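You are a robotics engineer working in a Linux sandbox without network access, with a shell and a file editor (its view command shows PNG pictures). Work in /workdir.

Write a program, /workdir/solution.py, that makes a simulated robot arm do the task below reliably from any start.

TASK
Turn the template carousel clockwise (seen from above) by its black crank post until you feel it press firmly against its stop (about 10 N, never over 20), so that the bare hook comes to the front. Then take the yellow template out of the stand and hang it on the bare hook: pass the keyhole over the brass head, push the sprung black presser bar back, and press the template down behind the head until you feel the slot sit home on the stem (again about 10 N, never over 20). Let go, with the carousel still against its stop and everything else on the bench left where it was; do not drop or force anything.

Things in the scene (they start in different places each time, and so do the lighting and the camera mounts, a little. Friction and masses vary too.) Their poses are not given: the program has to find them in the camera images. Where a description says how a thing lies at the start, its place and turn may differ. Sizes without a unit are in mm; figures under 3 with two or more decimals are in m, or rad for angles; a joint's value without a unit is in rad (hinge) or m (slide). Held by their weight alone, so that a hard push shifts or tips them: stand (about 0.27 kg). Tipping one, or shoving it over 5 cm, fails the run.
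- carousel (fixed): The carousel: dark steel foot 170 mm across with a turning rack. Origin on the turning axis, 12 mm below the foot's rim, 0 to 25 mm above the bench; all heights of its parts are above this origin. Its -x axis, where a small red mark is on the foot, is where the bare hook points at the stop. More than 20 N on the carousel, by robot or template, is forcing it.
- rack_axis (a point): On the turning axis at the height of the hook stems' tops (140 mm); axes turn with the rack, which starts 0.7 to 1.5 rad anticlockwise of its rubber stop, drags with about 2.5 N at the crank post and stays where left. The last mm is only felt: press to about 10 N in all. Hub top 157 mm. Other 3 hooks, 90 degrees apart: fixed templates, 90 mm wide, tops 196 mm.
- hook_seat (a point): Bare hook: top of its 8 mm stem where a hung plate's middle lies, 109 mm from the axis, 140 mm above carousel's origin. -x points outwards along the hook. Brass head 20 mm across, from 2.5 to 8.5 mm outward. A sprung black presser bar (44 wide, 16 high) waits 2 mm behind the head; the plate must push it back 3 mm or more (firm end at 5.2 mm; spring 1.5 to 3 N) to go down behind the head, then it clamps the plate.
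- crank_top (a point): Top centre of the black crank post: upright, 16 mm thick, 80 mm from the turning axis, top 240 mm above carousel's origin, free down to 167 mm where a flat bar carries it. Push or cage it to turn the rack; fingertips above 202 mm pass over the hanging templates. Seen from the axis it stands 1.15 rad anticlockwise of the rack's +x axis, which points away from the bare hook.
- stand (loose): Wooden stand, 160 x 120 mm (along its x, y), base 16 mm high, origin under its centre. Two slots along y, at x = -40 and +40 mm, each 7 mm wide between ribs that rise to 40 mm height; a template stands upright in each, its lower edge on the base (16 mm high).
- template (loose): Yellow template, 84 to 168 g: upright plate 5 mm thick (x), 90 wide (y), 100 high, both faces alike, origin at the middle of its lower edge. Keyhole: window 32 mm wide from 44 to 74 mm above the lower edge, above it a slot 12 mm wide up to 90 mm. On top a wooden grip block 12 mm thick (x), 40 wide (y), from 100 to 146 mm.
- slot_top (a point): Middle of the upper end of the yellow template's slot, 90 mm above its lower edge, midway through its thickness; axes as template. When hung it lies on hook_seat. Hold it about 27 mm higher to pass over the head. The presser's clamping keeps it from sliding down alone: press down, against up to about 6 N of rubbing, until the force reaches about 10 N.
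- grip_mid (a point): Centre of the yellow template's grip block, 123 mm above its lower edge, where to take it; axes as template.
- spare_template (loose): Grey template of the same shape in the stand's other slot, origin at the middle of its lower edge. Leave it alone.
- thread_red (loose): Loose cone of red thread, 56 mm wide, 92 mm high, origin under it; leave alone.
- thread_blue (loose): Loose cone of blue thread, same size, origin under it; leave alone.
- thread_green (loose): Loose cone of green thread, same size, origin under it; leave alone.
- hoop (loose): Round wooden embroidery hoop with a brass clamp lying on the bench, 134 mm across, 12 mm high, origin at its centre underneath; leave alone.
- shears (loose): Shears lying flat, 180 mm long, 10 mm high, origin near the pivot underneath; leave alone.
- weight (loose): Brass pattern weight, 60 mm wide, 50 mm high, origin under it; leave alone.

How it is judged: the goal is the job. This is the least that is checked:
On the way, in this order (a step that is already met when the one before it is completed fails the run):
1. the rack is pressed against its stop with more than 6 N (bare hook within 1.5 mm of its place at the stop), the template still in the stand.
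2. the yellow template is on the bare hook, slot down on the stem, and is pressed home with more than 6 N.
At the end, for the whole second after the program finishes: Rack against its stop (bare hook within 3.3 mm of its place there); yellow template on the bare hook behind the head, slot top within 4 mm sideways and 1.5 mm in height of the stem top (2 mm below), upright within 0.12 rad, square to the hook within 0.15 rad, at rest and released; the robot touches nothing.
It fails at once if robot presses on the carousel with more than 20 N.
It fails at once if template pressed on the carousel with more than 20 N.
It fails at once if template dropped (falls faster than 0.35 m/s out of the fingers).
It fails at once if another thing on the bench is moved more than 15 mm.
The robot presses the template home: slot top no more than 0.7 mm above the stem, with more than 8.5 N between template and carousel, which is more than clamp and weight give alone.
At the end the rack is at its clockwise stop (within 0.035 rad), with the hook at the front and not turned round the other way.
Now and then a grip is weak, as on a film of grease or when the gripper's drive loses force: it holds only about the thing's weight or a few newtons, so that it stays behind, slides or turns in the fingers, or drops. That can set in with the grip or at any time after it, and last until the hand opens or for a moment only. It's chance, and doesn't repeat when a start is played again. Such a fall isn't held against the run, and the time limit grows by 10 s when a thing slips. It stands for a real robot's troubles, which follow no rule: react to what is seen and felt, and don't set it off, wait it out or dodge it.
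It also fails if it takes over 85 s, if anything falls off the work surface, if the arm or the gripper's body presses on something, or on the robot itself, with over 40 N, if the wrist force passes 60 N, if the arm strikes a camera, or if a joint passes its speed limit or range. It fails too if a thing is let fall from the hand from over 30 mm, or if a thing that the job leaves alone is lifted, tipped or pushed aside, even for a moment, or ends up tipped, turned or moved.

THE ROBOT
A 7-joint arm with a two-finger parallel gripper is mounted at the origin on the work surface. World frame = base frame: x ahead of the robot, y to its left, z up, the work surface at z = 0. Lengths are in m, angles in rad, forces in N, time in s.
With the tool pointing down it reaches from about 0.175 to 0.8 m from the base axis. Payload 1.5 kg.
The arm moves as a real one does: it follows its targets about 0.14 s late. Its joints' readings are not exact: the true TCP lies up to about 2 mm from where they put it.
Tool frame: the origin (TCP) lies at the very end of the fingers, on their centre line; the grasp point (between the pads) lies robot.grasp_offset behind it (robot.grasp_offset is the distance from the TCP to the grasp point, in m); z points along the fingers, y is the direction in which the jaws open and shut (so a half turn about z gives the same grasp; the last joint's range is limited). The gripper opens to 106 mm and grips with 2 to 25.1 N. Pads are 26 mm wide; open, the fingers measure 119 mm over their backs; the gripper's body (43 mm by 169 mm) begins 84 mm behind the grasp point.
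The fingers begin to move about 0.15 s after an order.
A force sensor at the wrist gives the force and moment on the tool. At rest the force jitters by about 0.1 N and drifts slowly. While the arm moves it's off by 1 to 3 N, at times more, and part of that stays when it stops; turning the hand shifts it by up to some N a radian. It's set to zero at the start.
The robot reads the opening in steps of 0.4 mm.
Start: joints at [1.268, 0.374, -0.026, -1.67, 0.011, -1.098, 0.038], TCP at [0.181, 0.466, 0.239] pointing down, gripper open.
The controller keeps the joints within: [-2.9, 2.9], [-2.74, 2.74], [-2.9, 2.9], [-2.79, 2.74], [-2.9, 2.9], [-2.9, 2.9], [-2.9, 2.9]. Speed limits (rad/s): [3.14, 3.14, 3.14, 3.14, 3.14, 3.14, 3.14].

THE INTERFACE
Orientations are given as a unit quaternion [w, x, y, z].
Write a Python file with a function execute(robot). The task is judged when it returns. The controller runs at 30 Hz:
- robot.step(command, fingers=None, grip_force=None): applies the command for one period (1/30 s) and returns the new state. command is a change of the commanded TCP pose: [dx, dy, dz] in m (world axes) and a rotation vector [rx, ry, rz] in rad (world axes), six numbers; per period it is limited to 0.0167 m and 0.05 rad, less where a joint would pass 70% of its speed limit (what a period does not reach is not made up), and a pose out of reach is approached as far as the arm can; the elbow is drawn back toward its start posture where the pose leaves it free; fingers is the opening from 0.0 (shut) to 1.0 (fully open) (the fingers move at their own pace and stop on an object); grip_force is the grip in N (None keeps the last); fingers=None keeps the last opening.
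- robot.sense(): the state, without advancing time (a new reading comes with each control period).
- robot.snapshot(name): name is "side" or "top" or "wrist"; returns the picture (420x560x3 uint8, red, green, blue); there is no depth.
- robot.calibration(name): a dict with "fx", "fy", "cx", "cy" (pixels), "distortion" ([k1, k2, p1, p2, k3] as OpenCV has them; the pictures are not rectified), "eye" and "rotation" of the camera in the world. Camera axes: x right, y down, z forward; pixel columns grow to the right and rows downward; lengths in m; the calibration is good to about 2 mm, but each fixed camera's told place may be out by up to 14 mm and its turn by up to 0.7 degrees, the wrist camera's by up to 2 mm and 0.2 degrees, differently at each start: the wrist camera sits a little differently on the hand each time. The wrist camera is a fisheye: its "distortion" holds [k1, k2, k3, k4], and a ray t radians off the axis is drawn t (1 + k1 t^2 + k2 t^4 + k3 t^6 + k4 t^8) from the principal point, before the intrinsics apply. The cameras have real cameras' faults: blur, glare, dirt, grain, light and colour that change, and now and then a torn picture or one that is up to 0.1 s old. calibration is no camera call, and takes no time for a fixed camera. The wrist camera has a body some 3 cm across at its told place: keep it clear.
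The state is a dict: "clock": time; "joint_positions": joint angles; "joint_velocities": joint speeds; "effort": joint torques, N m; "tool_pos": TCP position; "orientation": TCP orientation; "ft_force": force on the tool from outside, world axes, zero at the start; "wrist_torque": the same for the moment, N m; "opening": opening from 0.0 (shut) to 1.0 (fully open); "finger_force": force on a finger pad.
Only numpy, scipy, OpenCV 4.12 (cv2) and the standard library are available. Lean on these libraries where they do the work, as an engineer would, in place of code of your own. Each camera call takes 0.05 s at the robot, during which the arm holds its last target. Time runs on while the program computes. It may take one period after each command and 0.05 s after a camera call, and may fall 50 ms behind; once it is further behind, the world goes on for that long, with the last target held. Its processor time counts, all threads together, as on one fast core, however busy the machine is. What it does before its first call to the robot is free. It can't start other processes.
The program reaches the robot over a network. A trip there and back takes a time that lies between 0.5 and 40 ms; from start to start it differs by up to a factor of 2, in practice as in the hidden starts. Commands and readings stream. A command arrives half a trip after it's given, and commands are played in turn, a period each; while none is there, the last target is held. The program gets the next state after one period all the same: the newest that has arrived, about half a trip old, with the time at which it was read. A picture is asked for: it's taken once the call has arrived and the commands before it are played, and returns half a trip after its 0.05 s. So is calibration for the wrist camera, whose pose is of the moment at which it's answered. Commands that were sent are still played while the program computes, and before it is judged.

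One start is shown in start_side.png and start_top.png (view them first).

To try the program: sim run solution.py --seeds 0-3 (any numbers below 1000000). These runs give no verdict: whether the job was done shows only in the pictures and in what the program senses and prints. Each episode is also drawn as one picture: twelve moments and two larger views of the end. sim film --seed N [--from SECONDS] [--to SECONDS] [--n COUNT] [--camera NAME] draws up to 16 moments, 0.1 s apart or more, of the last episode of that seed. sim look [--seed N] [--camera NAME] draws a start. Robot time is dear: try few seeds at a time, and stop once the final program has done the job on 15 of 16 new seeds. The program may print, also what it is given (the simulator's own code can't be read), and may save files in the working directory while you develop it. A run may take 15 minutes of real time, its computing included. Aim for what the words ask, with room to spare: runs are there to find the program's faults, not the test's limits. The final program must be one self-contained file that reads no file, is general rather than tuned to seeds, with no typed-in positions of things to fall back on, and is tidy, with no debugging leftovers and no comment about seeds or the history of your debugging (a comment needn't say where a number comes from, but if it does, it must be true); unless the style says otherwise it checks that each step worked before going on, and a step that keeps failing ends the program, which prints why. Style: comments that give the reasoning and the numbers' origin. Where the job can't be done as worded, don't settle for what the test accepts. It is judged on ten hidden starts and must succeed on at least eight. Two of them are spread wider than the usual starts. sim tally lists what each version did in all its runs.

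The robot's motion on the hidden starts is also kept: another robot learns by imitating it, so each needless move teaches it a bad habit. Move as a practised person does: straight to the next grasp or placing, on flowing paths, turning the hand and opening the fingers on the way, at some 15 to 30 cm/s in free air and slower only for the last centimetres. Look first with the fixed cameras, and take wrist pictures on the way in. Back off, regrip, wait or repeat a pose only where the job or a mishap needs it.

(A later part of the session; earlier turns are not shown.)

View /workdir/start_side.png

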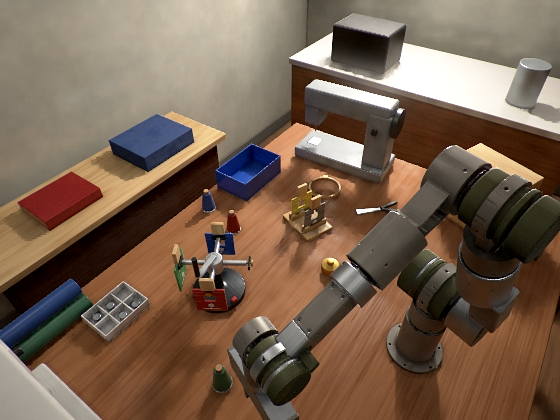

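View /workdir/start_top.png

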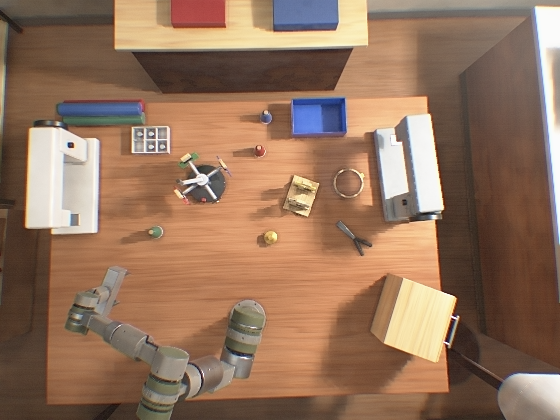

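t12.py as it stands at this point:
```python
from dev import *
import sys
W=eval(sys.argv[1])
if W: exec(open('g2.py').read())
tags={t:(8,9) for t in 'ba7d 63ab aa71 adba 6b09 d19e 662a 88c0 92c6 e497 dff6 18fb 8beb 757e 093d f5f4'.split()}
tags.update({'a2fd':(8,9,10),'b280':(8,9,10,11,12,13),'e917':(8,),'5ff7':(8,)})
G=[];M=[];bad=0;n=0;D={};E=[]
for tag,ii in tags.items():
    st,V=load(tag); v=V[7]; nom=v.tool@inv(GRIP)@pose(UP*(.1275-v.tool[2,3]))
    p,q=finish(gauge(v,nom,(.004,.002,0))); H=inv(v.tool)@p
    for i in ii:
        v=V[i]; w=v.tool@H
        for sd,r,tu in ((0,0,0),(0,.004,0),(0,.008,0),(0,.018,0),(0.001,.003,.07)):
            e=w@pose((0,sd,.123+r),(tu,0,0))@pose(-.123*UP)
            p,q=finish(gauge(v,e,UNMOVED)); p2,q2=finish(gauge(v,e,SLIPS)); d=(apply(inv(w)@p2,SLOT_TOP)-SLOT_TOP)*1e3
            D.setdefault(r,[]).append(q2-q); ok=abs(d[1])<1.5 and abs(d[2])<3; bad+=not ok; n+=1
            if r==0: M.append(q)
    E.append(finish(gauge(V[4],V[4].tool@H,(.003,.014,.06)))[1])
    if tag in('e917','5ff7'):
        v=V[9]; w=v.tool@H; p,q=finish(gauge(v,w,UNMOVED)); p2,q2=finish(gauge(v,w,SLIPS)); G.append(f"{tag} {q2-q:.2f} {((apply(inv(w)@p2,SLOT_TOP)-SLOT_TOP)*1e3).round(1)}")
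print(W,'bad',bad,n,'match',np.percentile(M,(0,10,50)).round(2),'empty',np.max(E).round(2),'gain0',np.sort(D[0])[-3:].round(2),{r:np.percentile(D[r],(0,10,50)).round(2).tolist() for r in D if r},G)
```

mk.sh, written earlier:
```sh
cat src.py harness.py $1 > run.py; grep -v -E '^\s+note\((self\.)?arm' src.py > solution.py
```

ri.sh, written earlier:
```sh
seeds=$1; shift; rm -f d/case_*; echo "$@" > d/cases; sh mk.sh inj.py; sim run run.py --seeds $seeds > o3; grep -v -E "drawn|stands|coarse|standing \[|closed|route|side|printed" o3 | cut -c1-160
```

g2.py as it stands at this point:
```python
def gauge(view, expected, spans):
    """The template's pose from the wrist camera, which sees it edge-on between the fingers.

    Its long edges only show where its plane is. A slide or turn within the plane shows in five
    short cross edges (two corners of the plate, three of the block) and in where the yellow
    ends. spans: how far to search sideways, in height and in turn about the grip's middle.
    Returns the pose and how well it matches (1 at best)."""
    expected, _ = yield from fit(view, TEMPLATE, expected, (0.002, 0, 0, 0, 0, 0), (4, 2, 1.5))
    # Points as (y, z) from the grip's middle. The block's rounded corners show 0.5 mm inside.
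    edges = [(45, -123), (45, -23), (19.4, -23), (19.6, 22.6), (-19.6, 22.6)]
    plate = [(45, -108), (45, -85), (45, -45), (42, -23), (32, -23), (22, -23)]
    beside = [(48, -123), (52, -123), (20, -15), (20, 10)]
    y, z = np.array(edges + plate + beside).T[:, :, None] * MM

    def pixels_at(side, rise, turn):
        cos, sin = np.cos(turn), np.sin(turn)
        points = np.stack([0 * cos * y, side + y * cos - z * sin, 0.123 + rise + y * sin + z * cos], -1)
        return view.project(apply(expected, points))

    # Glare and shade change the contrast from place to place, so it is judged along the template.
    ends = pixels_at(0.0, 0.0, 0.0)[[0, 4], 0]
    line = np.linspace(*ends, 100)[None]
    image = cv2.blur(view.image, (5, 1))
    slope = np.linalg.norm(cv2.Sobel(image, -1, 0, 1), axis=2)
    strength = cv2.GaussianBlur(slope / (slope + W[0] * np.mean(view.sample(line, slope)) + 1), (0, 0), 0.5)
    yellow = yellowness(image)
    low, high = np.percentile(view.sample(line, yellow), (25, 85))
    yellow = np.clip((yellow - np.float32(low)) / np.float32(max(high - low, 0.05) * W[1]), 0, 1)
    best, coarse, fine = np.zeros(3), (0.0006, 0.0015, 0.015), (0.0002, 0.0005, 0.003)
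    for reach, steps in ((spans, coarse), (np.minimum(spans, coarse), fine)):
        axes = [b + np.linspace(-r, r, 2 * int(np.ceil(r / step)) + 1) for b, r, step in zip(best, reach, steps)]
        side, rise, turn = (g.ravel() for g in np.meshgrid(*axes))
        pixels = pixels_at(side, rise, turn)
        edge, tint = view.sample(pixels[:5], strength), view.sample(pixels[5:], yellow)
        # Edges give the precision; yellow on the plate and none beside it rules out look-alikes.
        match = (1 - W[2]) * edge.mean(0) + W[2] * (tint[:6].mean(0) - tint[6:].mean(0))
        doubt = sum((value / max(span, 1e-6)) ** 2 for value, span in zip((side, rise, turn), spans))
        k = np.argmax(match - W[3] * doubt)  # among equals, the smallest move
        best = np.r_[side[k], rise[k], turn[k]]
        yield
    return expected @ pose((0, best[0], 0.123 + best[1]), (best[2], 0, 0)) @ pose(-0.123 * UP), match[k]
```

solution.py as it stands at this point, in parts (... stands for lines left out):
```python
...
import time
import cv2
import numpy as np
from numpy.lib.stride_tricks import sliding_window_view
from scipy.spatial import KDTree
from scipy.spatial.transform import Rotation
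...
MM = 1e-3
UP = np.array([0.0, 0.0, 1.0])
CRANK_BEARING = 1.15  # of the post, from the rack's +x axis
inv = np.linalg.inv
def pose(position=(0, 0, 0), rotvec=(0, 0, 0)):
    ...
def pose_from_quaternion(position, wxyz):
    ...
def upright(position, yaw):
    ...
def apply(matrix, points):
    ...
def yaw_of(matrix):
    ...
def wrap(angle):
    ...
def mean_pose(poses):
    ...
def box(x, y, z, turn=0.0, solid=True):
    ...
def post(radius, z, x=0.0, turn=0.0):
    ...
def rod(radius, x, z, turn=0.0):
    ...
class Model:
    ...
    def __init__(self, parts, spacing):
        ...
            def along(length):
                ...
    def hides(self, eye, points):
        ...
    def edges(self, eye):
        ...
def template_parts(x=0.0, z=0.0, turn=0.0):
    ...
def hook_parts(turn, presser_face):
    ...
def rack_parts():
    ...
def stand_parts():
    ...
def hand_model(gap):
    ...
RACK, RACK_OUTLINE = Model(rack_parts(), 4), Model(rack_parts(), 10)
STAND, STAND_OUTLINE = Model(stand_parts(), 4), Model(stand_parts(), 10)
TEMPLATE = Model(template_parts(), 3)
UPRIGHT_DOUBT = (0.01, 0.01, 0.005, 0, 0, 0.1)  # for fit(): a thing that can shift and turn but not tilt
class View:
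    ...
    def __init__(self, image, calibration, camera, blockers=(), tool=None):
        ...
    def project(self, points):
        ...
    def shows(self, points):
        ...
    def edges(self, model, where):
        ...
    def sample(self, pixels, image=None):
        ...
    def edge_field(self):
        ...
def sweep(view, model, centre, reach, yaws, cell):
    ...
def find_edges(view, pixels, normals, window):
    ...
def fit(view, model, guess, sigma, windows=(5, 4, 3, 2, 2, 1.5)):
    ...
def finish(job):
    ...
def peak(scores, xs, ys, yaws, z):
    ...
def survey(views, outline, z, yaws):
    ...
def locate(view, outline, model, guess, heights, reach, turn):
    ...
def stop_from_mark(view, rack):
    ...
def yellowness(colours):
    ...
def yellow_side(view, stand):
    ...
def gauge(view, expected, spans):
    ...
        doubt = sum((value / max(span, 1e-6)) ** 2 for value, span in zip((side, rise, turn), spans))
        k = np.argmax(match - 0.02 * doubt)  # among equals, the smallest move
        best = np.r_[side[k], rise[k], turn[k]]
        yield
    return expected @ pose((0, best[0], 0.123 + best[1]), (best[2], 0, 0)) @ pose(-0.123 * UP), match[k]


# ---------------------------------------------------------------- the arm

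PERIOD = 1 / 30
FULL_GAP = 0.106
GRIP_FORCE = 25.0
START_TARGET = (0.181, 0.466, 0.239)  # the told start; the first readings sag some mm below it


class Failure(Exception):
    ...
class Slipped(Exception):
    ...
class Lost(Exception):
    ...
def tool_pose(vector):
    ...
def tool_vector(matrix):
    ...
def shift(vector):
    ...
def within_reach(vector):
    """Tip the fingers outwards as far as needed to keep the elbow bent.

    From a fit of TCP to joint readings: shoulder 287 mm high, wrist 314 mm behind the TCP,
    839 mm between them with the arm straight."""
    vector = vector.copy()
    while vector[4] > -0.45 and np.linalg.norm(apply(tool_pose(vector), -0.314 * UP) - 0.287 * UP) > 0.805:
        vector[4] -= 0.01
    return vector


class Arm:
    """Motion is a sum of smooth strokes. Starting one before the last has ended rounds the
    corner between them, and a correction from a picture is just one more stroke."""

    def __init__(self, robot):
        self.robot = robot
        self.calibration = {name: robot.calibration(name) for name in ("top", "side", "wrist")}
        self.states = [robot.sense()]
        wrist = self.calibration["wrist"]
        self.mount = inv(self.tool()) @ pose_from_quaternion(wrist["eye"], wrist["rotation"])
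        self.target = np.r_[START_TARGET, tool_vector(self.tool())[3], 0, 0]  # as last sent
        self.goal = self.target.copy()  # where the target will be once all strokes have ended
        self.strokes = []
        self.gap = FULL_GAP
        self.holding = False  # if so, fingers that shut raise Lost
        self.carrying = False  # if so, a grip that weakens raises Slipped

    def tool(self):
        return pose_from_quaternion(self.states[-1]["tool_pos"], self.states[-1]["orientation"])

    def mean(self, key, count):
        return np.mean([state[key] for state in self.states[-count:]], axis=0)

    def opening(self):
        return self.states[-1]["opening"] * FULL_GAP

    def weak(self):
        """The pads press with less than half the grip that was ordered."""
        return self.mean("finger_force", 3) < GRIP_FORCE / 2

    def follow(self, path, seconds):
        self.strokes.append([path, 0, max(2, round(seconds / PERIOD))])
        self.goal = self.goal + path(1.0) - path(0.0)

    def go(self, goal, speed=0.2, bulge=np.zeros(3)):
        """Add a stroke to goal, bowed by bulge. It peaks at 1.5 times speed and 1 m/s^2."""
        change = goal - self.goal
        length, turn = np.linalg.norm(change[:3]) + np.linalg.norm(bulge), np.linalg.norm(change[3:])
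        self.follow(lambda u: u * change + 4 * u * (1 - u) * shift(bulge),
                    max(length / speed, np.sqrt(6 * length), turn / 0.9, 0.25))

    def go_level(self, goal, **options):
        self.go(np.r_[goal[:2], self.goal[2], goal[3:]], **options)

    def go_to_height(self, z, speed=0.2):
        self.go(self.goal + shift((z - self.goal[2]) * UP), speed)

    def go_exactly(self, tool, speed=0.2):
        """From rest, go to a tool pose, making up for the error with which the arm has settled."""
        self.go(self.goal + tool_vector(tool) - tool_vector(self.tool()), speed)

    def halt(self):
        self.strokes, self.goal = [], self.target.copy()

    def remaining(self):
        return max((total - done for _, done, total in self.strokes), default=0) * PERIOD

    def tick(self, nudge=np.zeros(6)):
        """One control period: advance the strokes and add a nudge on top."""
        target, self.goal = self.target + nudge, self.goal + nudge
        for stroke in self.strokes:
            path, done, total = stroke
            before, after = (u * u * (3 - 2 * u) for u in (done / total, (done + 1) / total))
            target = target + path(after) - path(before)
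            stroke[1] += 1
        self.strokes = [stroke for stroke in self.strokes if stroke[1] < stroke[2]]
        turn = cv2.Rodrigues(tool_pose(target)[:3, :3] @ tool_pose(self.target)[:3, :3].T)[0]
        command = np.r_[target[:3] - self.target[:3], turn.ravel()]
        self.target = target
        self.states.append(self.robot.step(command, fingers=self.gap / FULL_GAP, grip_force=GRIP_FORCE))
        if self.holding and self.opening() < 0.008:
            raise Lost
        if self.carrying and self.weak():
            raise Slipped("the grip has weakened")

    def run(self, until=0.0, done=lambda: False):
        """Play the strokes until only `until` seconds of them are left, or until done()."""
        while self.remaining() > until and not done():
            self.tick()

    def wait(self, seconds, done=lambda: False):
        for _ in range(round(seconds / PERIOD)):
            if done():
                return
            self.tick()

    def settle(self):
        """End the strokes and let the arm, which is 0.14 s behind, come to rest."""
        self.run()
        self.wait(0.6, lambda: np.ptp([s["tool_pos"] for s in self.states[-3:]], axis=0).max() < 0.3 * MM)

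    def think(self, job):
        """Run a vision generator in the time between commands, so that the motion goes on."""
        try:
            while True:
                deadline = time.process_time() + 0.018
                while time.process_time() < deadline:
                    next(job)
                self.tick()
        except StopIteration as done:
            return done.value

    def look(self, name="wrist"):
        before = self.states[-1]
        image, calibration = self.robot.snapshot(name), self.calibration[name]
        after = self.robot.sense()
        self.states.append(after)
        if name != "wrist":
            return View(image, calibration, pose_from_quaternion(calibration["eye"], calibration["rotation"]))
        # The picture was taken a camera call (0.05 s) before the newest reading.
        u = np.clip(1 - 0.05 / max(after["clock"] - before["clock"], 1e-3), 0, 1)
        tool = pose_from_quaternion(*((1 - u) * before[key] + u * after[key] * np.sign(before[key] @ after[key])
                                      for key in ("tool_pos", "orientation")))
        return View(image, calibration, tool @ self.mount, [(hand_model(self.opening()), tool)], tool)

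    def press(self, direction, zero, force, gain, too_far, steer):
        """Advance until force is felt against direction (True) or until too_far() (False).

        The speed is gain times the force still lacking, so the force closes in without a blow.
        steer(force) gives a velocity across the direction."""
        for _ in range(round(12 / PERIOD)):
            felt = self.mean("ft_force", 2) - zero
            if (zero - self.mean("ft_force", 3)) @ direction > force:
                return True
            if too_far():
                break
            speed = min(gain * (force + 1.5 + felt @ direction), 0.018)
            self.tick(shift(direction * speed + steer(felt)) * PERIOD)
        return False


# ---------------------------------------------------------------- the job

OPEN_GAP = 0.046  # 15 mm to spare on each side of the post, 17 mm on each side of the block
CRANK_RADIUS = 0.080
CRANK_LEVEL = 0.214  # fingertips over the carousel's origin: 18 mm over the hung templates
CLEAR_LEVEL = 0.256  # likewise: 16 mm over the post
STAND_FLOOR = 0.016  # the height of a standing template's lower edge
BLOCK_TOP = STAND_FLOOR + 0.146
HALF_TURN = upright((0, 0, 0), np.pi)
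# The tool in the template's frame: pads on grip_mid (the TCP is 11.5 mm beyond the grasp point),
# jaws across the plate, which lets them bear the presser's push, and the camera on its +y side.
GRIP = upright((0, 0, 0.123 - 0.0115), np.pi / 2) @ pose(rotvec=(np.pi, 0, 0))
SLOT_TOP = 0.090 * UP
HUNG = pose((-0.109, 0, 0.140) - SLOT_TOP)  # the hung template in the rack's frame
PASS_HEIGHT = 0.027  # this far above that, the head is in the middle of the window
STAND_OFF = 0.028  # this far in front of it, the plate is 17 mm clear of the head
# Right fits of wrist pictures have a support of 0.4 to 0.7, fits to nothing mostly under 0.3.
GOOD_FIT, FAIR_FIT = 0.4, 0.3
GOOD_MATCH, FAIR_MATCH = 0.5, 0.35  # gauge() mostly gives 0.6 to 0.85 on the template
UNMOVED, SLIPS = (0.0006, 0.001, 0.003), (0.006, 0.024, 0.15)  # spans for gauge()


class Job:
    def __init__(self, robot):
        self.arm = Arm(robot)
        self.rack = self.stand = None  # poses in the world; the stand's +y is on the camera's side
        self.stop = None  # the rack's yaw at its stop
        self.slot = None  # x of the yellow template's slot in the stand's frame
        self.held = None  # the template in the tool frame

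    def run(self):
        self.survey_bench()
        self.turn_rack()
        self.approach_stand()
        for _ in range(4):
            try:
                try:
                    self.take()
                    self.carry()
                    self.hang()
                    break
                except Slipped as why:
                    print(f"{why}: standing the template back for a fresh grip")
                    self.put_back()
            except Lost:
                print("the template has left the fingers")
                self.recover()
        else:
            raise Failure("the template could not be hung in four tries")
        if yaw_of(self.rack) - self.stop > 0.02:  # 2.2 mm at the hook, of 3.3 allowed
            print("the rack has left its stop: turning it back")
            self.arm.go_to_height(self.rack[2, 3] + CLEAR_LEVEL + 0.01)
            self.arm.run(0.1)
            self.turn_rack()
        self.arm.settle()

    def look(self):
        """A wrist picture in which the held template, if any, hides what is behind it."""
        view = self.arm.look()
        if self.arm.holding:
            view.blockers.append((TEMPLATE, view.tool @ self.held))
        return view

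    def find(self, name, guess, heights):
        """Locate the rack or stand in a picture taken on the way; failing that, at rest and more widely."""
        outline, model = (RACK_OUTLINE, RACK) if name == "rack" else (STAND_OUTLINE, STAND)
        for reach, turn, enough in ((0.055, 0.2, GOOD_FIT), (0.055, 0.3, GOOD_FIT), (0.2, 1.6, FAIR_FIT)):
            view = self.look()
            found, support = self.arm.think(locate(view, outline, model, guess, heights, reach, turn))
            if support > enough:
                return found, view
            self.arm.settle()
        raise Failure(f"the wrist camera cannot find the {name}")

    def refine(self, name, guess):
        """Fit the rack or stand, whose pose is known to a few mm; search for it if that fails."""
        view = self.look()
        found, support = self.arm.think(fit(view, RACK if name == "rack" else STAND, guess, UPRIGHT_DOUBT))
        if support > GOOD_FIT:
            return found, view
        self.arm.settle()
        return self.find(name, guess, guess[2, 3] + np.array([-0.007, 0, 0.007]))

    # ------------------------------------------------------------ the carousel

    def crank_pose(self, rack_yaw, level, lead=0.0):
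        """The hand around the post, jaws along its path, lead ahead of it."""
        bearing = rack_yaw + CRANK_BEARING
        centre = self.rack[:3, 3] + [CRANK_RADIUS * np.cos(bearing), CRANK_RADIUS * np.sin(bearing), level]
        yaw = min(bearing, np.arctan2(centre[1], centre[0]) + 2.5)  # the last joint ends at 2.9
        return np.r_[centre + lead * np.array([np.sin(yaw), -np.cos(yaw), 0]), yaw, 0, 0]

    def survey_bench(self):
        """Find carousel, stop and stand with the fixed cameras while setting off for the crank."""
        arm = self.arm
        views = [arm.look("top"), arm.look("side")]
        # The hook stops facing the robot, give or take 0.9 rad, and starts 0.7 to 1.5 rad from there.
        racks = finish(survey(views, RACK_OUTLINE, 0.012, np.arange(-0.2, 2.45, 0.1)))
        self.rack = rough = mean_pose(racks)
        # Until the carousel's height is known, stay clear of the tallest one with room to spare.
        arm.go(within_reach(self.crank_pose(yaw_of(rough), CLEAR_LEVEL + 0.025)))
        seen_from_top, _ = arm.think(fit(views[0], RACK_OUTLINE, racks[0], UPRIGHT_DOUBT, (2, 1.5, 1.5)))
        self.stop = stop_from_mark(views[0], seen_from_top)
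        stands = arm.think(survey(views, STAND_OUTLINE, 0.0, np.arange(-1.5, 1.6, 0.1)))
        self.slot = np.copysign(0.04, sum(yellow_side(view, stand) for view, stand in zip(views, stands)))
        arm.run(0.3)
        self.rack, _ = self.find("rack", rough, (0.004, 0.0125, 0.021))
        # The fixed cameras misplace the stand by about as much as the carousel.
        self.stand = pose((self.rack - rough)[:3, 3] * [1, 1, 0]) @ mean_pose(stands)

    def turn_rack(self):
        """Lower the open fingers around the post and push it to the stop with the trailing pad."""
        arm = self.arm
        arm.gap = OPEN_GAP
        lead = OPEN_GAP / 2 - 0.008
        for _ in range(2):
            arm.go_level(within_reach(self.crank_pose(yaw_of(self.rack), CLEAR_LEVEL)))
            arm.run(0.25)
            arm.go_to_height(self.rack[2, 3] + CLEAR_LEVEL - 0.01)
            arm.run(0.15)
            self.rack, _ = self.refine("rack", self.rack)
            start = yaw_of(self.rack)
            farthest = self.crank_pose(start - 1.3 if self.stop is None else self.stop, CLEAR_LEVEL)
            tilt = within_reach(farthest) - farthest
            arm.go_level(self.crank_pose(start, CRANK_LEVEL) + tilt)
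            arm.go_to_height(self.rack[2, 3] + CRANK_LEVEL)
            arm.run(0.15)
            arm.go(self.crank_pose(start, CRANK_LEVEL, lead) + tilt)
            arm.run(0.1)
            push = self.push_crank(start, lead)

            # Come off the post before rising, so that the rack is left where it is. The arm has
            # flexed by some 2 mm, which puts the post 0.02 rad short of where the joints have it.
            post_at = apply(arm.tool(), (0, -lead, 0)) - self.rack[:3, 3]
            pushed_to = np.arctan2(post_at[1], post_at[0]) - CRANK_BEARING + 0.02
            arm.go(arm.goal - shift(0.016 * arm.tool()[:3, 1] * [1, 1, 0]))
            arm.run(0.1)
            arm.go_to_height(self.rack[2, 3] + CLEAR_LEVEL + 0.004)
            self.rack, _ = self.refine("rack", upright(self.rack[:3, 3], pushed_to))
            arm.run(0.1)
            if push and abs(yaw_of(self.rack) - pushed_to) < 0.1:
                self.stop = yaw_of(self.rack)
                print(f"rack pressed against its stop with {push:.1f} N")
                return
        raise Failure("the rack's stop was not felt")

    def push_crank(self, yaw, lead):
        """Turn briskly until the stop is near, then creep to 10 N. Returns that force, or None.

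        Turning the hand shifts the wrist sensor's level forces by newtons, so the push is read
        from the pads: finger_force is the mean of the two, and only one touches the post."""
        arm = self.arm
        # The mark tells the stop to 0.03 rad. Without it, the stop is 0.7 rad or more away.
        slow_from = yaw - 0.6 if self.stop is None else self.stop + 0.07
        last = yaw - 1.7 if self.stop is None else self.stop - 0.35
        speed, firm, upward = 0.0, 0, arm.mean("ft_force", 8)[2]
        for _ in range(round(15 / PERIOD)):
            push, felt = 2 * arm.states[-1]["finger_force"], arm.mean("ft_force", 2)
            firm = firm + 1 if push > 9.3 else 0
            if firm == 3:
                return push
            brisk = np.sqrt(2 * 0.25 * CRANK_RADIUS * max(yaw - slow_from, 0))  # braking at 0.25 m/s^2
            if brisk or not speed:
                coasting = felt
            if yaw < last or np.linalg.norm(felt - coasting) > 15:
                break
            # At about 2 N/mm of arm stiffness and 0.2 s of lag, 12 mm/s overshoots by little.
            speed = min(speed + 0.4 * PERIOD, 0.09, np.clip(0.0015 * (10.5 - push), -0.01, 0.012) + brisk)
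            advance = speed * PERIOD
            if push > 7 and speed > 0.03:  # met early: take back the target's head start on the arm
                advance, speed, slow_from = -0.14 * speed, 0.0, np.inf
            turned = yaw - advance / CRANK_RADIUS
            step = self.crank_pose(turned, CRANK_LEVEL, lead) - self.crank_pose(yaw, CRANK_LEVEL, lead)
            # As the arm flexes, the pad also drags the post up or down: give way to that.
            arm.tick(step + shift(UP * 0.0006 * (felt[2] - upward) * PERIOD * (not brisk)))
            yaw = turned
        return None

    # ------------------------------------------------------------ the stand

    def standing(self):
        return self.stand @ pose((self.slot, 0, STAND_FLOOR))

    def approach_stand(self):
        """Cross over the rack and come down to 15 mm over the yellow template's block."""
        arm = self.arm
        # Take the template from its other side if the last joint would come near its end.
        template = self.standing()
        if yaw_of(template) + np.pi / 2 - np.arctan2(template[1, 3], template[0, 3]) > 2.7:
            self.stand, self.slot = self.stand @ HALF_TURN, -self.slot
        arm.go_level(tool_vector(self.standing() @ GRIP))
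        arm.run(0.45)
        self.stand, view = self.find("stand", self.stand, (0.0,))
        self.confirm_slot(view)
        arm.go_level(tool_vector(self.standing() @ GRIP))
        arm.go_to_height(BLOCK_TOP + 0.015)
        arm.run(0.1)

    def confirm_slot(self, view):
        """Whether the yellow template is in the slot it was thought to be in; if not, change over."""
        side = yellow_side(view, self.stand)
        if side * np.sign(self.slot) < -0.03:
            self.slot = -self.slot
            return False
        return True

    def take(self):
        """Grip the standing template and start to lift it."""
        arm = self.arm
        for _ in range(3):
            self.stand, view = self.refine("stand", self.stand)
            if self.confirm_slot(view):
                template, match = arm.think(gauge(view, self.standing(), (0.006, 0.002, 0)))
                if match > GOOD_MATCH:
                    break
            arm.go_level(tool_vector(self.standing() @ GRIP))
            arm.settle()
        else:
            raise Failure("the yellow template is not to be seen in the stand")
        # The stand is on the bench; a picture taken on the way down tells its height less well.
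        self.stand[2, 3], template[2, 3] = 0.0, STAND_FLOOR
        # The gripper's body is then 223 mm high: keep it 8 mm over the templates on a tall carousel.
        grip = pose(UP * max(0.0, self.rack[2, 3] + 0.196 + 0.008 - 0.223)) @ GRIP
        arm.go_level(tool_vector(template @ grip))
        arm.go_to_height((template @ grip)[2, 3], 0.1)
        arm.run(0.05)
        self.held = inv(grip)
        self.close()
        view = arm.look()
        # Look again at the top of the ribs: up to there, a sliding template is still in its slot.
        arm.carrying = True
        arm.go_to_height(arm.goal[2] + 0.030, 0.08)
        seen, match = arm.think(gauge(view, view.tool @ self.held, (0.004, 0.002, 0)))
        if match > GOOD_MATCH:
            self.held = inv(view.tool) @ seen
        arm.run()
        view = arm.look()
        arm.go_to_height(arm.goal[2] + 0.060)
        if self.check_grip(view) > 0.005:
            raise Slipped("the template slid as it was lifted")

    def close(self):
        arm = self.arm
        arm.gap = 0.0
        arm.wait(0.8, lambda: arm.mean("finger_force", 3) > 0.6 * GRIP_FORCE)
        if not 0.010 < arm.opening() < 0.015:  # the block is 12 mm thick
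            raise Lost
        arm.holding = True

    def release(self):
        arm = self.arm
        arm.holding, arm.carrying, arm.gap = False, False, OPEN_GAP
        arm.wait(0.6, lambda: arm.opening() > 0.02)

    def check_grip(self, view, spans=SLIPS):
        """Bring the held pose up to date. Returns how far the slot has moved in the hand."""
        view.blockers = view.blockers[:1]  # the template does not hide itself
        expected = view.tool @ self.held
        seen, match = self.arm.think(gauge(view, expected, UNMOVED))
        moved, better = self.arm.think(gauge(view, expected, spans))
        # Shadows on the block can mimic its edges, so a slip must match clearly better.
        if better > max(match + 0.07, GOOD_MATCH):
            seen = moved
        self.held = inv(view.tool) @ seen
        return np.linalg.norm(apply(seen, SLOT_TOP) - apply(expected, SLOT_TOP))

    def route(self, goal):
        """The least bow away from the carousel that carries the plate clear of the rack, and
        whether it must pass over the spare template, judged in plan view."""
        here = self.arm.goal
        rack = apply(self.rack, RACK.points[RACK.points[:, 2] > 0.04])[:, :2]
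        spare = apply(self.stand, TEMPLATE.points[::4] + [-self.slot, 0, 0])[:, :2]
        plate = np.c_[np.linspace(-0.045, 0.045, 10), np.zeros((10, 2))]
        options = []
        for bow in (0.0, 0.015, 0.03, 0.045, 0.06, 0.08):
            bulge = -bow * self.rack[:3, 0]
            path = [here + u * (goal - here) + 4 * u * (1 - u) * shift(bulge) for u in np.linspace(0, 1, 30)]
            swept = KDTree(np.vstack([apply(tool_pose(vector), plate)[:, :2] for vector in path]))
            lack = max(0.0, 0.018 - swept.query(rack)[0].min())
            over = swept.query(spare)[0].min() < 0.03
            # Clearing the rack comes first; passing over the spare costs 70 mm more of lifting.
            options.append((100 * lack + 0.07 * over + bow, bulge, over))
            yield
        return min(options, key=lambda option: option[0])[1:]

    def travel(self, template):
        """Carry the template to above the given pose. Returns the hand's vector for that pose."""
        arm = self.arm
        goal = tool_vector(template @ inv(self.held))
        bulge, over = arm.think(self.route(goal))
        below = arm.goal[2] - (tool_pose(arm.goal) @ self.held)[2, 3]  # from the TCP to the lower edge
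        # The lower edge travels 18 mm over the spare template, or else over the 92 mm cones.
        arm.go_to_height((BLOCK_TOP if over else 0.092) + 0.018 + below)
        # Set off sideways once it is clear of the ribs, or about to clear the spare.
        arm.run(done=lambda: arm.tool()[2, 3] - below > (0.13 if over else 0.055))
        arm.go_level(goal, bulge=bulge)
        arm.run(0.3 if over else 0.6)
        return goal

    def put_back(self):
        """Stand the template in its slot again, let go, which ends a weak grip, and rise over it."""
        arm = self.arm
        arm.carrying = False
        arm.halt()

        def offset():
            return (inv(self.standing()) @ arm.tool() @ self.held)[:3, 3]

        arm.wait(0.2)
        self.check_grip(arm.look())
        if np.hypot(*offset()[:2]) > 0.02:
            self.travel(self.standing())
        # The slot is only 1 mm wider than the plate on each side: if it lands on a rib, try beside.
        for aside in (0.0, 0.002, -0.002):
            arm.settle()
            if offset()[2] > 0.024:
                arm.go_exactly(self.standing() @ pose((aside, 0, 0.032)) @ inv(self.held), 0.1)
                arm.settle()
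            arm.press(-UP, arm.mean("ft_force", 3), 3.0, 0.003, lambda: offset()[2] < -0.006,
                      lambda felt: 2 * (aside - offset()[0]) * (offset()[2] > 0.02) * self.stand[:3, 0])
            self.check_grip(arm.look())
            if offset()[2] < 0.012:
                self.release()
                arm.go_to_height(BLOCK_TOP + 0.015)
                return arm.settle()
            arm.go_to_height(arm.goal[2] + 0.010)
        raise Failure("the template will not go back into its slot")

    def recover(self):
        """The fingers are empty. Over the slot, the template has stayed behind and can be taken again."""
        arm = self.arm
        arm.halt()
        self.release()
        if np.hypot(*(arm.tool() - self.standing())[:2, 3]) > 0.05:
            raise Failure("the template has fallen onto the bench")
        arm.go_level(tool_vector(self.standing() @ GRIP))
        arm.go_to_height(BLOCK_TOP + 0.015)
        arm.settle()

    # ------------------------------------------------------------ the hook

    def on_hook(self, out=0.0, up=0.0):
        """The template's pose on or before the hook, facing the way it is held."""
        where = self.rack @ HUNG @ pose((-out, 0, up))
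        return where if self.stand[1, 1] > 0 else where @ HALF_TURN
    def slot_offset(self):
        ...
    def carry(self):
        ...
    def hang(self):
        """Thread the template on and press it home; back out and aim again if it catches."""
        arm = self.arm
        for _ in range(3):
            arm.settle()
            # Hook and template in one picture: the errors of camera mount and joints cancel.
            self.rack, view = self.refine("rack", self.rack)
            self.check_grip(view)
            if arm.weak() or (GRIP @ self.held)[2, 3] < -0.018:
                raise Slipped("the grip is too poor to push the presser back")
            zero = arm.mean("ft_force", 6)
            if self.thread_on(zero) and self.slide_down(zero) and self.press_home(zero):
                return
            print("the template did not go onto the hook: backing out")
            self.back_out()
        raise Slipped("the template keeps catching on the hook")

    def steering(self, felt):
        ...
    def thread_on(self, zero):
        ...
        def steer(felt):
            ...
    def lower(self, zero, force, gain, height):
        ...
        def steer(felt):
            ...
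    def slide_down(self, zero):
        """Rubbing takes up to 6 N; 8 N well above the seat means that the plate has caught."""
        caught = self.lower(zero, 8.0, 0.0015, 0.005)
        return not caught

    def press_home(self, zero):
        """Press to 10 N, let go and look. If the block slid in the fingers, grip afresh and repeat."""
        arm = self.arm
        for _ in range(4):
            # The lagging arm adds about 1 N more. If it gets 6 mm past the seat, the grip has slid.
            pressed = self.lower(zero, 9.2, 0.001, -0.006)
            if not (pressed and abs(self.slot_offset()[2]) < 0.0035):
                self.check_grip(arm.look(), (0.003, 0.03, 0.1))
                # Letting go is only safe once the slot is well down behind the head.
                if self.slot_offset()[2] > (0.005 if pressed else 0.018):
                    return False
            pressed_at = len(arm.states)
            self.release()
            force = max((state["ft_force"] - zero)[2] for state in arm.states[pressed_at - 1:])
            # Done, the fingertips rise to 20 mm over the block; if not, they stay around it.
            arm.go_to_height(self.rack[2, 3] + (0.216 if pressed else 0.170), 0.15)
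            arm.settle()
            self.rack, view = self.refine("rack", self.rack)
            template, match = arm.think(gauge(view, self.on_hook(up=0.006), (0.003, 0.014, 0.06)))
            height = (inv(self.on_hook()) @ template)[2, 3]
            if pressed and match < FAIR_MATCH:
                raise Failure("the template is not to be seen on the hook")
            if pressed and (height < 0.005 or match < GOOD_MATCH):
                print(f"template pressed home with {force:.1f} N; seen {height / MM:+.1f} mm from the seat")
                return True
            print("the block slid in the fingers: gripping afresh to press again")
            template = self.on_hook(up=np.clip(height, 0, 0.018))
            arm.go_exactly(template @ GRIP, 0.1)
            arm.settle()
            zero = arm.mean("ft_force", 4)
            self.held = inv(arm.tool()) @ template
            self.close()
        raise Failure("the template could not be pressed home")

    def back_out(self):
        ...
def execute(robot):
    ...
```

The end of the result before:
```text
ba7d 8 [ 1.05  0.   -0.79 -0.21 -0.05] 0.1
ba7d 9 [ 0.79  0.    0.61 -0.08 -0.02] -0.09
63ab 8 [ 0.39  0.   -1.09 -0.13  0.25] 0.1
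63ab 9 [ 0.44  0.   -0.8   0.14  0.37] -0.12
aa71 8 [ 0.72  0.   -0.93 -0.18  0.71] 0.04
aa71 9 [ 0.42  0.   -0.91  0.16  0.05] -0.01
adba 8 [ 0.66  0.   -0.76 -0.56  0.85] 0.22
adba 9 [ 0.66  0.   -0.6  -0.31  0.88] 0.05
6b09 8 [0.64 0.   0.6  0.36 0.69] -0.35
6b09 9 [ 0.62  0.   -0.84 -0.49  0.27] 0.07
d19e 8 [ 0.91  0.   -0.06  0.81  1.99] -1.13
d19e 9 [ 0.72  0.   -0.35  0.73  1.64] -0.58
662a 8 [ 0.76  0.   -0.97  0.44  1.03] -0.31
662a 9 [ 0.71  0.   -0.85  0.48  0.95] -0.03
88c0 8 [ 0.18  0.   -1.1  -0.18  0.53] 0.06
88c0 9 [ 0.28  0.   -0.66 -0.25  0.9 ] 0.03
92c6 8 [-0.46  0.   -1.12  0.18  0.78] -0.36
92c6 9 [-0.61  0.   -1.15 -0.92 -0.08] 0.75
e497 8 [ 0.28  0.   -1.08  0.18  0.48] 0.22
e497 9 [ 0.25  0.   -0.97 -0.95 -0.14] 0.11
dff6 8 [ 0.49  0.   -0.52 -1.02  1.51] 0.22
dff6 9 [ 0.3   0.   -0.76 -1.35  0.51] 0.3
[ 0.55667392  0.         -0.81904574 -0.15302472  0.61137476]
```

```bash
cd /workdir; python3 - <<'E'
s=open('src.py').read()
def rep(a,b):
    global s
    assert s.count(a)==1,(a,s.count(a)); s=s.replace(a,b)
def between(a,b,new):
    global s
    i=s.index(a); j=s.index(b,i); s=s[:i]+new+s[j:]
g=open('g2.py').read()
g=g.replace("W[0] *","2 *").replace(" * W[1])",")").replace("(1 - W[2])","0.7").replace("W[2]","0.3").replace("W[3]","0.02")
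g=g.replace("rounded corners show 0.5 mm inside.","corners are rounded; where they\n    # show was measured in wrist pictures.").replace("(19.4, -23), (19.6, 22.6), (-19.6, 22.6)","(19.2, -23), (19.8, 23), (-19.4, 23)")
g=g.replace("    ends = pixels_at(0.0, 0.0, 0.0)[[0, 4], 0]\n    line = np.linspace(*ends, 100)[None]\n","    line = np.linspace(*pixels_at(0.0, 0.0, 0.0)[[0, 4], 0], 100)[None]\n")
between("def gauge(","\n\n# ---------------------------------------------------------------- the arm",g)
between("GOOD_MATCH, FAIR_MATCH","\n\n\nclass Job",'''GOOD_MATCH, FAIR_MATCH = 0.35, 0.25  # gauge() gives 0.4 to 0.7 on the template
UNMOVED, SLIPS = (0.0006, 0.001, 0.006), (0.006, 0.024, 0.15)  # spans for gauge()''')
between("    def halt(self):","    def remaining",'''    def halt(self):
        """Drop the strokes. Level motion is eased out, as a jerk would turn a weakly held template."""
        self.strokes, self.goal = [], self.target.copy()
        coast = self.last_step * [1, 1, 0, 1, 0, 0]
        for share in np.linspace(1, 0, 7)[1:]:
            self.tick(coast * share)

''')
rep("        self.strokes = []\n","        self.strokes, self.last_step = [], np.zeros(6)\n")
rep("        self.target = target\n","        self.target, self.last_step = target, target - self.target\n")
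rep('''        self.held = None  # the template in the tool frame
''','''        self.rest = None  # x at which it stands: its slot, unless it has been set down beside it
        self.held = None  # the template in the tool frame
''')
rep('''        self.approach_stand()
        for _ in range(4):''','''        self.approach_stand()
        self.reach_block()
        for _ in range(4):''')
rep("self.take()","self.lift()")
rep('''standing the template back for a fresh grip")
                    self.put_back()''','''setting the template down for a fresh grip")
                    self.set_down()''')
rep("        return self.stand @ pose((self.slot, 0, STAND_FLOOR))\n",'''        return self.stand @ pose((self.slot if self.rest is None else self.rest, 0, STAND_FLOOR))

    def grip(self):
        """At GRIP in the stand the gripper's body is 223 mm high. Beside a tall carousel, grip
        a little higher to keep it 8 mm over the hung templates."""
        return pose(UP * max(0.0, self.rack[2, 3] + 0.196 + 0.008 - 0.223)) @ GRIP
''')
rep("self.rest = None  # x at which it stands: its slot, unless it has been set down beside it","self.rest = None  # x at which it has been set down beside that slot, if it has")
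rep('''    def take(self):
        """Grip the standing template and start to lift it."""''','''    def reach_block(self):
        """Lower the open fingers around the standing template's block."""''')
between("        # The gripper's body is then 223","        self.close()\n        view = arm.look()",'''        arm.go_level(tool_vector(template @ self.grip()))
        arm.go_to_height((template @ self.grip())[2, 3], 0.1)
        arm.run(0.05)

    def lift(self):
        arm = self.arm
        self.held = inv(self.grip())
''')
between("    def check_grip(","    def route(",'''    def check_grip(self, view, suspect=True, spans=SLIPS):
        """Bring the held pose up to date. Returns how far the slot has moved in the hand.

        Grain and shadows on the block can mimic its edges, so unless there is cause to suspect
        a slip, it must match clearly better than no slip."""
        view.blockers = view.blockers[:1]  # the template does not hide itself
        expected = view.tool @ self.held
        seen, match = self.arm.think(gauge(view, expected, UNMOVED))
        moved, better = self.arm.think(gauge(view, expected, spans))
        note(self.arm, "grip", inv(expected) @ seen, match, inv(expected) @ moved, better)
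        if better > max(match + (0.03 if suspect else 0.08), GOOD_MATCH):
            seen = moved
        self.held = inv(view.tool) @ seen
        return np.linalg.norm(apply(seen, SLOT_TOP) - apply(expected, SLOT_TOP))

''')
rep("if self.check_grip(view) > 0.005:","if self.check_grip(view, suspect=False) > 0.005:")
rep("            self.check_grip(view)\n","""            flickered = min(state["finger_force"] for state in arm.states[self.gripped_at:]) < 0.7 * GRIP_FORCE
            self.check_grip(view, suspect=flickered)
""")
rep("        arm.holding = True\n","        arm.holding, self.gripped_at = True, len(arm.states)\n")
rep("        self.held = None  # the template in the tool frame\n","        self.held = None  # the template in the tool frame\n        self.gripped_at = None  # index of the first reading with the present grip\n")
rep("self.check_grip(arm.look(), (0.003, 0.03, 0.1))","self.check_grip(arm.look(), spans=(0.003, 0.03, 0.1))")
between("    def put_back(","    # ------------------------------------------------------------ the hook",'''    def set_down(self):
        """Rest the template on the stand and open the fingers around it, which ends a weak grip.

        The slot is only 1 mm wider than the plate on each side. So once it is out, the template
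        goes onto the flat base beside the slot, where the open fingers keep it from toppling."""
        arm = self.arm
        arm.carrying = False
        arm.halt()
        self.check_grip(arm.look())

        def offset():
            return (inv(self.standing()) @ arm.tool() @ self.held)[:3, 3]

        if offset()[2] > 0.018:
            self.rest = 0.3 * self.slot
            if np.hypot(*offset()[:2]) > 0.045:
                self.travel(self.standing())
            else:
                arm.go_to_height(arm.goal[2] + max(0.0, 0.034 - offset()[2]))  # 10 mm over the ribs
                arm.run(0.05)
                arm.go_level(tool_vector(self.standing() @ inv(self.held)))
            arm.run(0.1)
            arm.go(tool_vector(self.standing() @ pose(0.010 * UP) @ inv(self.held)), 0.12)
            arm.settle()
        # Under a weak grip no force builds up: the fingers just slide down the block.
        arm.press(-UP, arm.mean("ft_force", 3), 2.5, 0.003, lambda: offset()[2] < -0.005, lambda felt: 0)
        note(arm, "put", offset() * 1000)
        if offset()[2] > 0.02:
            raise Failure("the template has come down on something other than the stand's base")
        self.release()
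        arm.go(tool_vector(self.standing() @ self.grip()), 0.1)
        arm.settle()

    def recover(self):
        """The fingers are empty. Over the stand, the template may have stayed behind."""
        arm = self.arm
        arm.holding = arm.carrying = False
        arm.halt()
        self.release()
        if np.hypot(*(arm.tool() - self.standing())[:2, 3]) > 0.05:
            raise Failure("the template has fallen onto the bench")
        arm.go_level(tool_vector(self.standing() @ GRIP))
        arm.go_to_height(BLOCK_TOP + 0.015)
        arm.settle()
        self.reach_block()

''')
rep("caught = self.lower(zero, 8.0, 0.0015, 0.005)","caught = self.lower(zero, 8.0, 0.0015, 0.008)")
rep("# The lagging arm adds about 1 N more. If it gets 6 mm past the seat, the grip has slid.","# The lagging arm adds about 2 N more. If it gets 6 mm past the seat, the grip has slid.")
rep("self.lower(zero, 9.2, 0.001, -0.006)","self.lower(zero, 8.5, 0.001, -0.006)")
rep("if self.slot_offset()[2] > (0.005 if pressed else 0.018):","if self.slot_offset()[2] > (0.008 if pressed else 0.018):")
rep("if pressed and (height < 0.005 or match < GOOD_MATCH):","if pressed and height < 0.005:")
open('src.py','w').write(s)
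E
sh mk.sh; OMP_NUM_THREADS=1 python3 t12.py 0;  sh ri.sh 44-49 weak:carry:30 weak:thread_on:35 weak:carry:6 off:-4:0 off:4:0 drop:carry:35 | grep -v -E " stand \[|^ +[0-9]\.[0-9]+ rack"
```

```text
0 bad 14 215 match [0.39 0.46 0.56] empty 0.46 gain0 [0.05 0.05 0.06] {0.004: [0.01, 0.03, 0.08], 0.008: [0.1, 0.12, 0.16], 0.018: [0.16, 0.19, 0.3], 0.003: [0.07, 0.08, 0.17]} ['e917 0.08 [ 0.1 -0.8 -5.5]', '5ff7 0.07 [-0.2 -1.2 -9. ]']
seed 44: ran (27.37 s, 0.3 s of it while the program computed)
  peaks (forces smoothed over 0.04 s; joint_speed as a share of its limit): {'wrist_N': 11.13, 'joint_speed': 0.4}
    CASE weak:carry:30
    rack pressed against its stop with 9.9 N
    10.92 held [-1.9, -0.7, 0.5] yaw -0.000 tilt 0.000 0.432
    11.46 grip [-0.0, 0.4, 0.0] yaw -0.000 tilt 0.003 0.419 [-0.0, 1.1, -0.5] yaw -0.000 tilt 0.012 0.441
      inject 12.4583
    the grip has weakened: setting the template down for a fresh grip
    12.87 grip [0.2, 0.6, 0.0] yaw -0.000 tilt 0.003 0.484 [0.2, 1.1, 1.0] yaw -0.000 tilt 0.003 0.487
    15.80 put [ 0.09  -0.549  0.39 ]
    17.07 held [-1.9, -1.7, 0.0] yaw -0.000 tilt 0.000 0.392
    17.62 grip [0.1, 0.9, 0.0] yaw -0.000 tilt 0.006 0.427 [0.1, 1.9, 0.0] yaw -0.000 tilt 0.012 0.441
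    19.90 rack [594.1, 89.4, 11.7] yaw 0.281 tilt 0.000 0.656
    19.97 grip [0.1, 0.6, -0.5] yaw -0.000 tilt 0.000 0.52 [0.1, 0.7, 0.0] yaw -0.000 tilt -0.003 0.533
    21.63 in True [ 2.465 -0.059 26.712] [-4.389 -1.111 -0.455]
    23.47 slid False [2.065 0.557 7.578] [-2.624 -1.306  0.758]
    24.73 home True [-0.045 -0.081 -3.166] [-1.171  0.653  9.728]
    26.02 rack [594.3, 89.6, 11.4] yaw 0.281 tilt 0.000 0.654
    26.05 hung [0.2, 1.0, -1.5] yaw 0.000 tilt 0.006 0.489
    template pressed home with 12.1 N; seen -1.5 mm from the seat
    LOG a2fd weak [(12.49, 2.0), (12.53, 2.0), (12.56, 2.0)] [(15.8, 2.0)] 98
seed 45: ran (25.54 s, 0.29 s of it while the program computed)
  peaks (forces smoothed over 0.04 s; joint_speed as a share of its limit): {'wrist_N': 11.0, 'joint_speed': 0.42}
    CASE weak:carry:6
    rack pressed against its stop with 10.0 N
    10.65 held [-0.8, -0.4, -0.0] yaw -0.000 tilt -0.000 0.538
    11.19 grip [-0.0, 0.6, 0.0] yaw -0.000 tilt 0.003 0.583 [-0.0, 0.6, -0.5] yaw -0.000 tilt 0.006 0.585
      inject 11.3917
    the grip has weakened: setting the template down for a fresh grip
    11.81 grip [0.1, -0.0, -0.0] yaw -0.000 tilt 0.000 0.534 [0.1, 0.2, 0.0] yaw -0.000 tilt 0.003 0.539
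    14.28 put [ 0.375 -0.193 -0.066]
    15.55 held [-0.6, -0.7, 0.5] yaw -0.000 tilt 0.000 0.494
    16.10 grip [0.0, 0.4, 0.0] yaw -0.000 tilt 0.003 0.476 [0.0, 17.3, -1.1] yaw -0.000 tilt 0.149 0.543
    18.01 rack [622.7, 129.6, 18.8] yaw 0.184 tilt 0.000 0.557
    18.07 grip [-0.0, 0.6, 0.0] yaw -0.000 tilt 0.003 0.484 [-0.0, 0.6, 0.0] yaw -0.000 tilt 0.003 0.484
    19.77 in True [ 2.525  0.137 26.693] [-4.787 -0.671  0.11 ]
    21.64 slid False [1.892 0.393 7.71 ] [-3.18  -0.382  0.572]
    22.91 home True [-0.358 -0.01  -2.209] [-1.005  0.35   9.472]
    24.18 rack [622.6, 130.0, 18.8] yaw 0.185 tilt 0.000 0.59
    24.22 hung [-0.5, 0.9, -1.4] yaw 0.000 tilt 0.012 0.483
    template pressed home with 11.2 N; seen -1.4 mm from the seat
    LOG b280 weak [(10.47, 0.8), (11.43, 2.2), (11.46, 2.0)] [(14.28, 2.0)] 85
seed 46: ran (31.17 s, 0.26 s of it while the program computed)
  peaks (forces smoothed over 0.04 s; joint_speed as a share of its limit): {'wrist_N': 10.88, 'joint_speed': 0.45}
    CASE weak:thread_on:35
    rack pressed against its stop with 10.0 N
    10.82 held [-0.7, -0.0, 0.0] yaw -0.000 tilt 0.000 0.56
    11.37 grip [-0.4, -0.0, 0.0] yaw -0.000 tilt 0.000 0.561 [-0.4, 0.4, -0.5] yaw -0.000 tilt 0.015 0.617
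    13.14 rack [642.4, 64.8, 6.4] yaw 0.072 tilt 0.000 0.617
    13.21 grip [0.4, -0.0, 0.0] yaw 0.000 tilt 0.000 0.571 [0.4, -0.2, -1.5] yaw 0.000 tilt 0.006 0.578
      inject 14.375
    14.44 in False [-0.479 -0.136 26.747] [-1.272 -0.821 -0.127]
    the template did not go onto the hook: backing out
    14.59 grip [-0.3, -0.6, 0.0] yaw 0.000 tilt -0.003 0.42 [-0.3, 4.1, -1.4] yaw 0.000 tilt 0.045 0.464
    16.88 rack [642.5, 64.8, 6.4] yaw 0.072 tilt 0.000 0.617
    16.94 grip [0.2, 0.2, -0.5] yaw 0.000 tilt -0.000 0.51 [0.2, -3.2, -1.5] yaw 0.000 tilt -0.024 0.58
    the grip is too poor to push the presser back: setting the template down for a fresh grip
    17.29 grip [0.1, -0.0, -0.0] yaw 0.000 tilt 0.000 0.572 [0.1, -0.0, -0.0] yaw 0.000 tilt 0.000 0.572
    20.43 put [ 0.151 -0.934 -1.693]
    21.68 held [-0.8, -0.6, 1.0] yaw -0.000 tilt 0.000 0.595
    22.23 grip [0.0, -0.0, -0.0] yaw -0.000 tilt 0.000 0.552 [0.0, -0.0, -0.0] yaw -0.000 tilt 0.000 0.552
    23.93 rack [642.5, 64.7, 6.4] yaw 0.073 tilt 0.000 0.612
    24.00 grip [-0.0, -0.2, -0.5] yaw -0.000 tilt 0.000 0.567 [-0.0, -0.4, -2.5] yaw -0.000 tilt 0.006 0.595
    25.67 in True [ 1.948  0.101 26.622] [-4.8   -0.198  0.147]
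    27.57 slid False [1.078 0.964 7.765] [-3.176 -0.291  0.809]
    28.53 home True [-0.48  -0.045  0.045] [-1.502  0.797  9.129]
    29.81 rack [642.3, 65.2, 6.5] yaw 0.072 tilt 0.000 0.583
    29.84 hung [-0.4, 0.8, 0.4] yaw 0.000 tilt 0.015 0.545
    template pressed home with 11.1 N; seen +0.4 mm from the seat
    LOG eb4d weak [(10.65, 0.7), (14.41, 2.5), (14.44, 1.8)] [(20.43, 2.0)] 157
seed 47: ran (32.66 s, 0.26 s of it while the program computed)
  peaks (forces smoothed over 0.04 s; joint_speed as a share of its limit): {'wrist_N': 11.12, 'joint_speed': 0.54}
    CASE off:-4:0
    16.28 rack [633.9, 164.8, 10.6] yaw -0.236 tilt -0.000 0.628
    rack pressed against its stop with 9.5 N
    20.90 held [-0.7, 0.0, -0.5] yaw -0.000 tilt -0.000 0.468
    21.47 grip [-0.1, -0.2, 0.0] yaw 0.000 tilt -0.003 0.488 [-0.1, -0.3, -2.5] yaw 0.000 tilt 0.015 0.512
    24.69 rack [633.0, 165.0, 10.5] yaw -0.240 tilt 0.000 0.625
    24.76 grip [-0.1, -0.4, -0.0] yaw -0.000 tilt 0.000 0.568 [-0.1, -0.7, 0.0] yaw -0.000 tilt -0.003 0.57
    26.82 in True [1.8390e+00 1.9000e-02 2.6705e+01] [-4.712  1.127  0.713]
    28.82 slid False [ 1.373 -2.042  7.655] [-3.117 -3.191  2.129]
    29.99 home True [-0.476 -2.088  0.056] [-4.457 -4.028  8.938]
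    31.28 rack [632.9, 165.2, 10.6] yaw -0.239 tilt 0.000 0.616
    31.32 hung [-0.3, 0.3, -2.4] yaw -0.000 tilt -0.012 0.51
    template pressed home with 10.7 N; seen -2.4 mm from the seat
    LOG 5ff7 weak [] [] 0
seed 48: ran (23.19 s, 0.27 s of it while the program computed)
  peaks (forces smoothed over 0.04 s; joint_speed as a share of its limit): {'wrist_N': 10.85, 'joint_speed': 0.44}
    CASE off:4:0
    rack pressed against its stop with 9.8 N
    11.76 held [-1.6, 0.2, 0.5] yaw -0.000 tilt 0.000 0.503
    12.30 grip [-0.2, 0.2, 0.0] yaw -0.000 tilt 0.003 0.507 [-0.2, 0.7, -2.0] yaw -0.000 tilt 0.021 0.525
    16.15 rack [610.2, 142.4, 11.5] yaw 0.111 tilt 0.000 0.654
    16.22 grip [0.0, 0.0, -0.0] yaw -0.000 tilt -0.000 0.439 [0.0, 0.0, -0.0] yaw -0.000 tilt -0.000 0.439
    17.78 in True [ 1.812 -0.329 26.698] [-4.379 -1.534 -0.111]
    19.58 slid False [1.486 0.449 7.913] [-3.284  2.451  1.814]
    20.55 home True [-0.349 -0.737  0.726] [-1.652 -1.129  9.345]
    21.83 rack [610.3, 143.0, 11.4] yaw 0.131 tilt 0.000 0.631
    21.87 hung [-1.0, -2.6, -0.1] yaw 0.000 tilt 0.003 0.412
    template pressed home with 11.1 N; seen -0.1 mm from the seat
    LOG 4319 weak [] [] 0
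seed 49: ran (30.71 s, 0.26 s of it while the program computed)
  peaks (forces smoothed over 0.04 s; joint_speed as a share of its limit): {'wrist_N': 10.36, 'joint_speed': 0.6}
    CASE drop:carry:35
    14.08 rack [611.3, 140.8, 10.2] yaw 0.075 tilt 0.000 0.663
    rack pressed against its stop with 9.6 N
    18.57 held [0.0, -0.2, 0.5] yaw -0.000 tilt -0.000 0.452
    19.12 grip [0.0, 0.6, 0.0] yaw -0.000 tilt 0.003 0.469 [0.0, 0.6, -5.5] yaw -0.000 tilt 0.015 0.514
      inject 20.2917
    the grip has weakened: setting the template down for a fresh grip
    20.88 grip [-0.5, -0.2, 0.0] yaw -0.000 tilt 0.000 0.103 [-0.5, -21.3, -23.7] yaw -0.000 tilt -0.144 0.395
    24.58 put [-2.493  0.343 -5.291]
    the template has left the fingers
    stopped: the yellow template is not to be seen in the stand
    LOG 3652 weak [] [] 0
6 run
```

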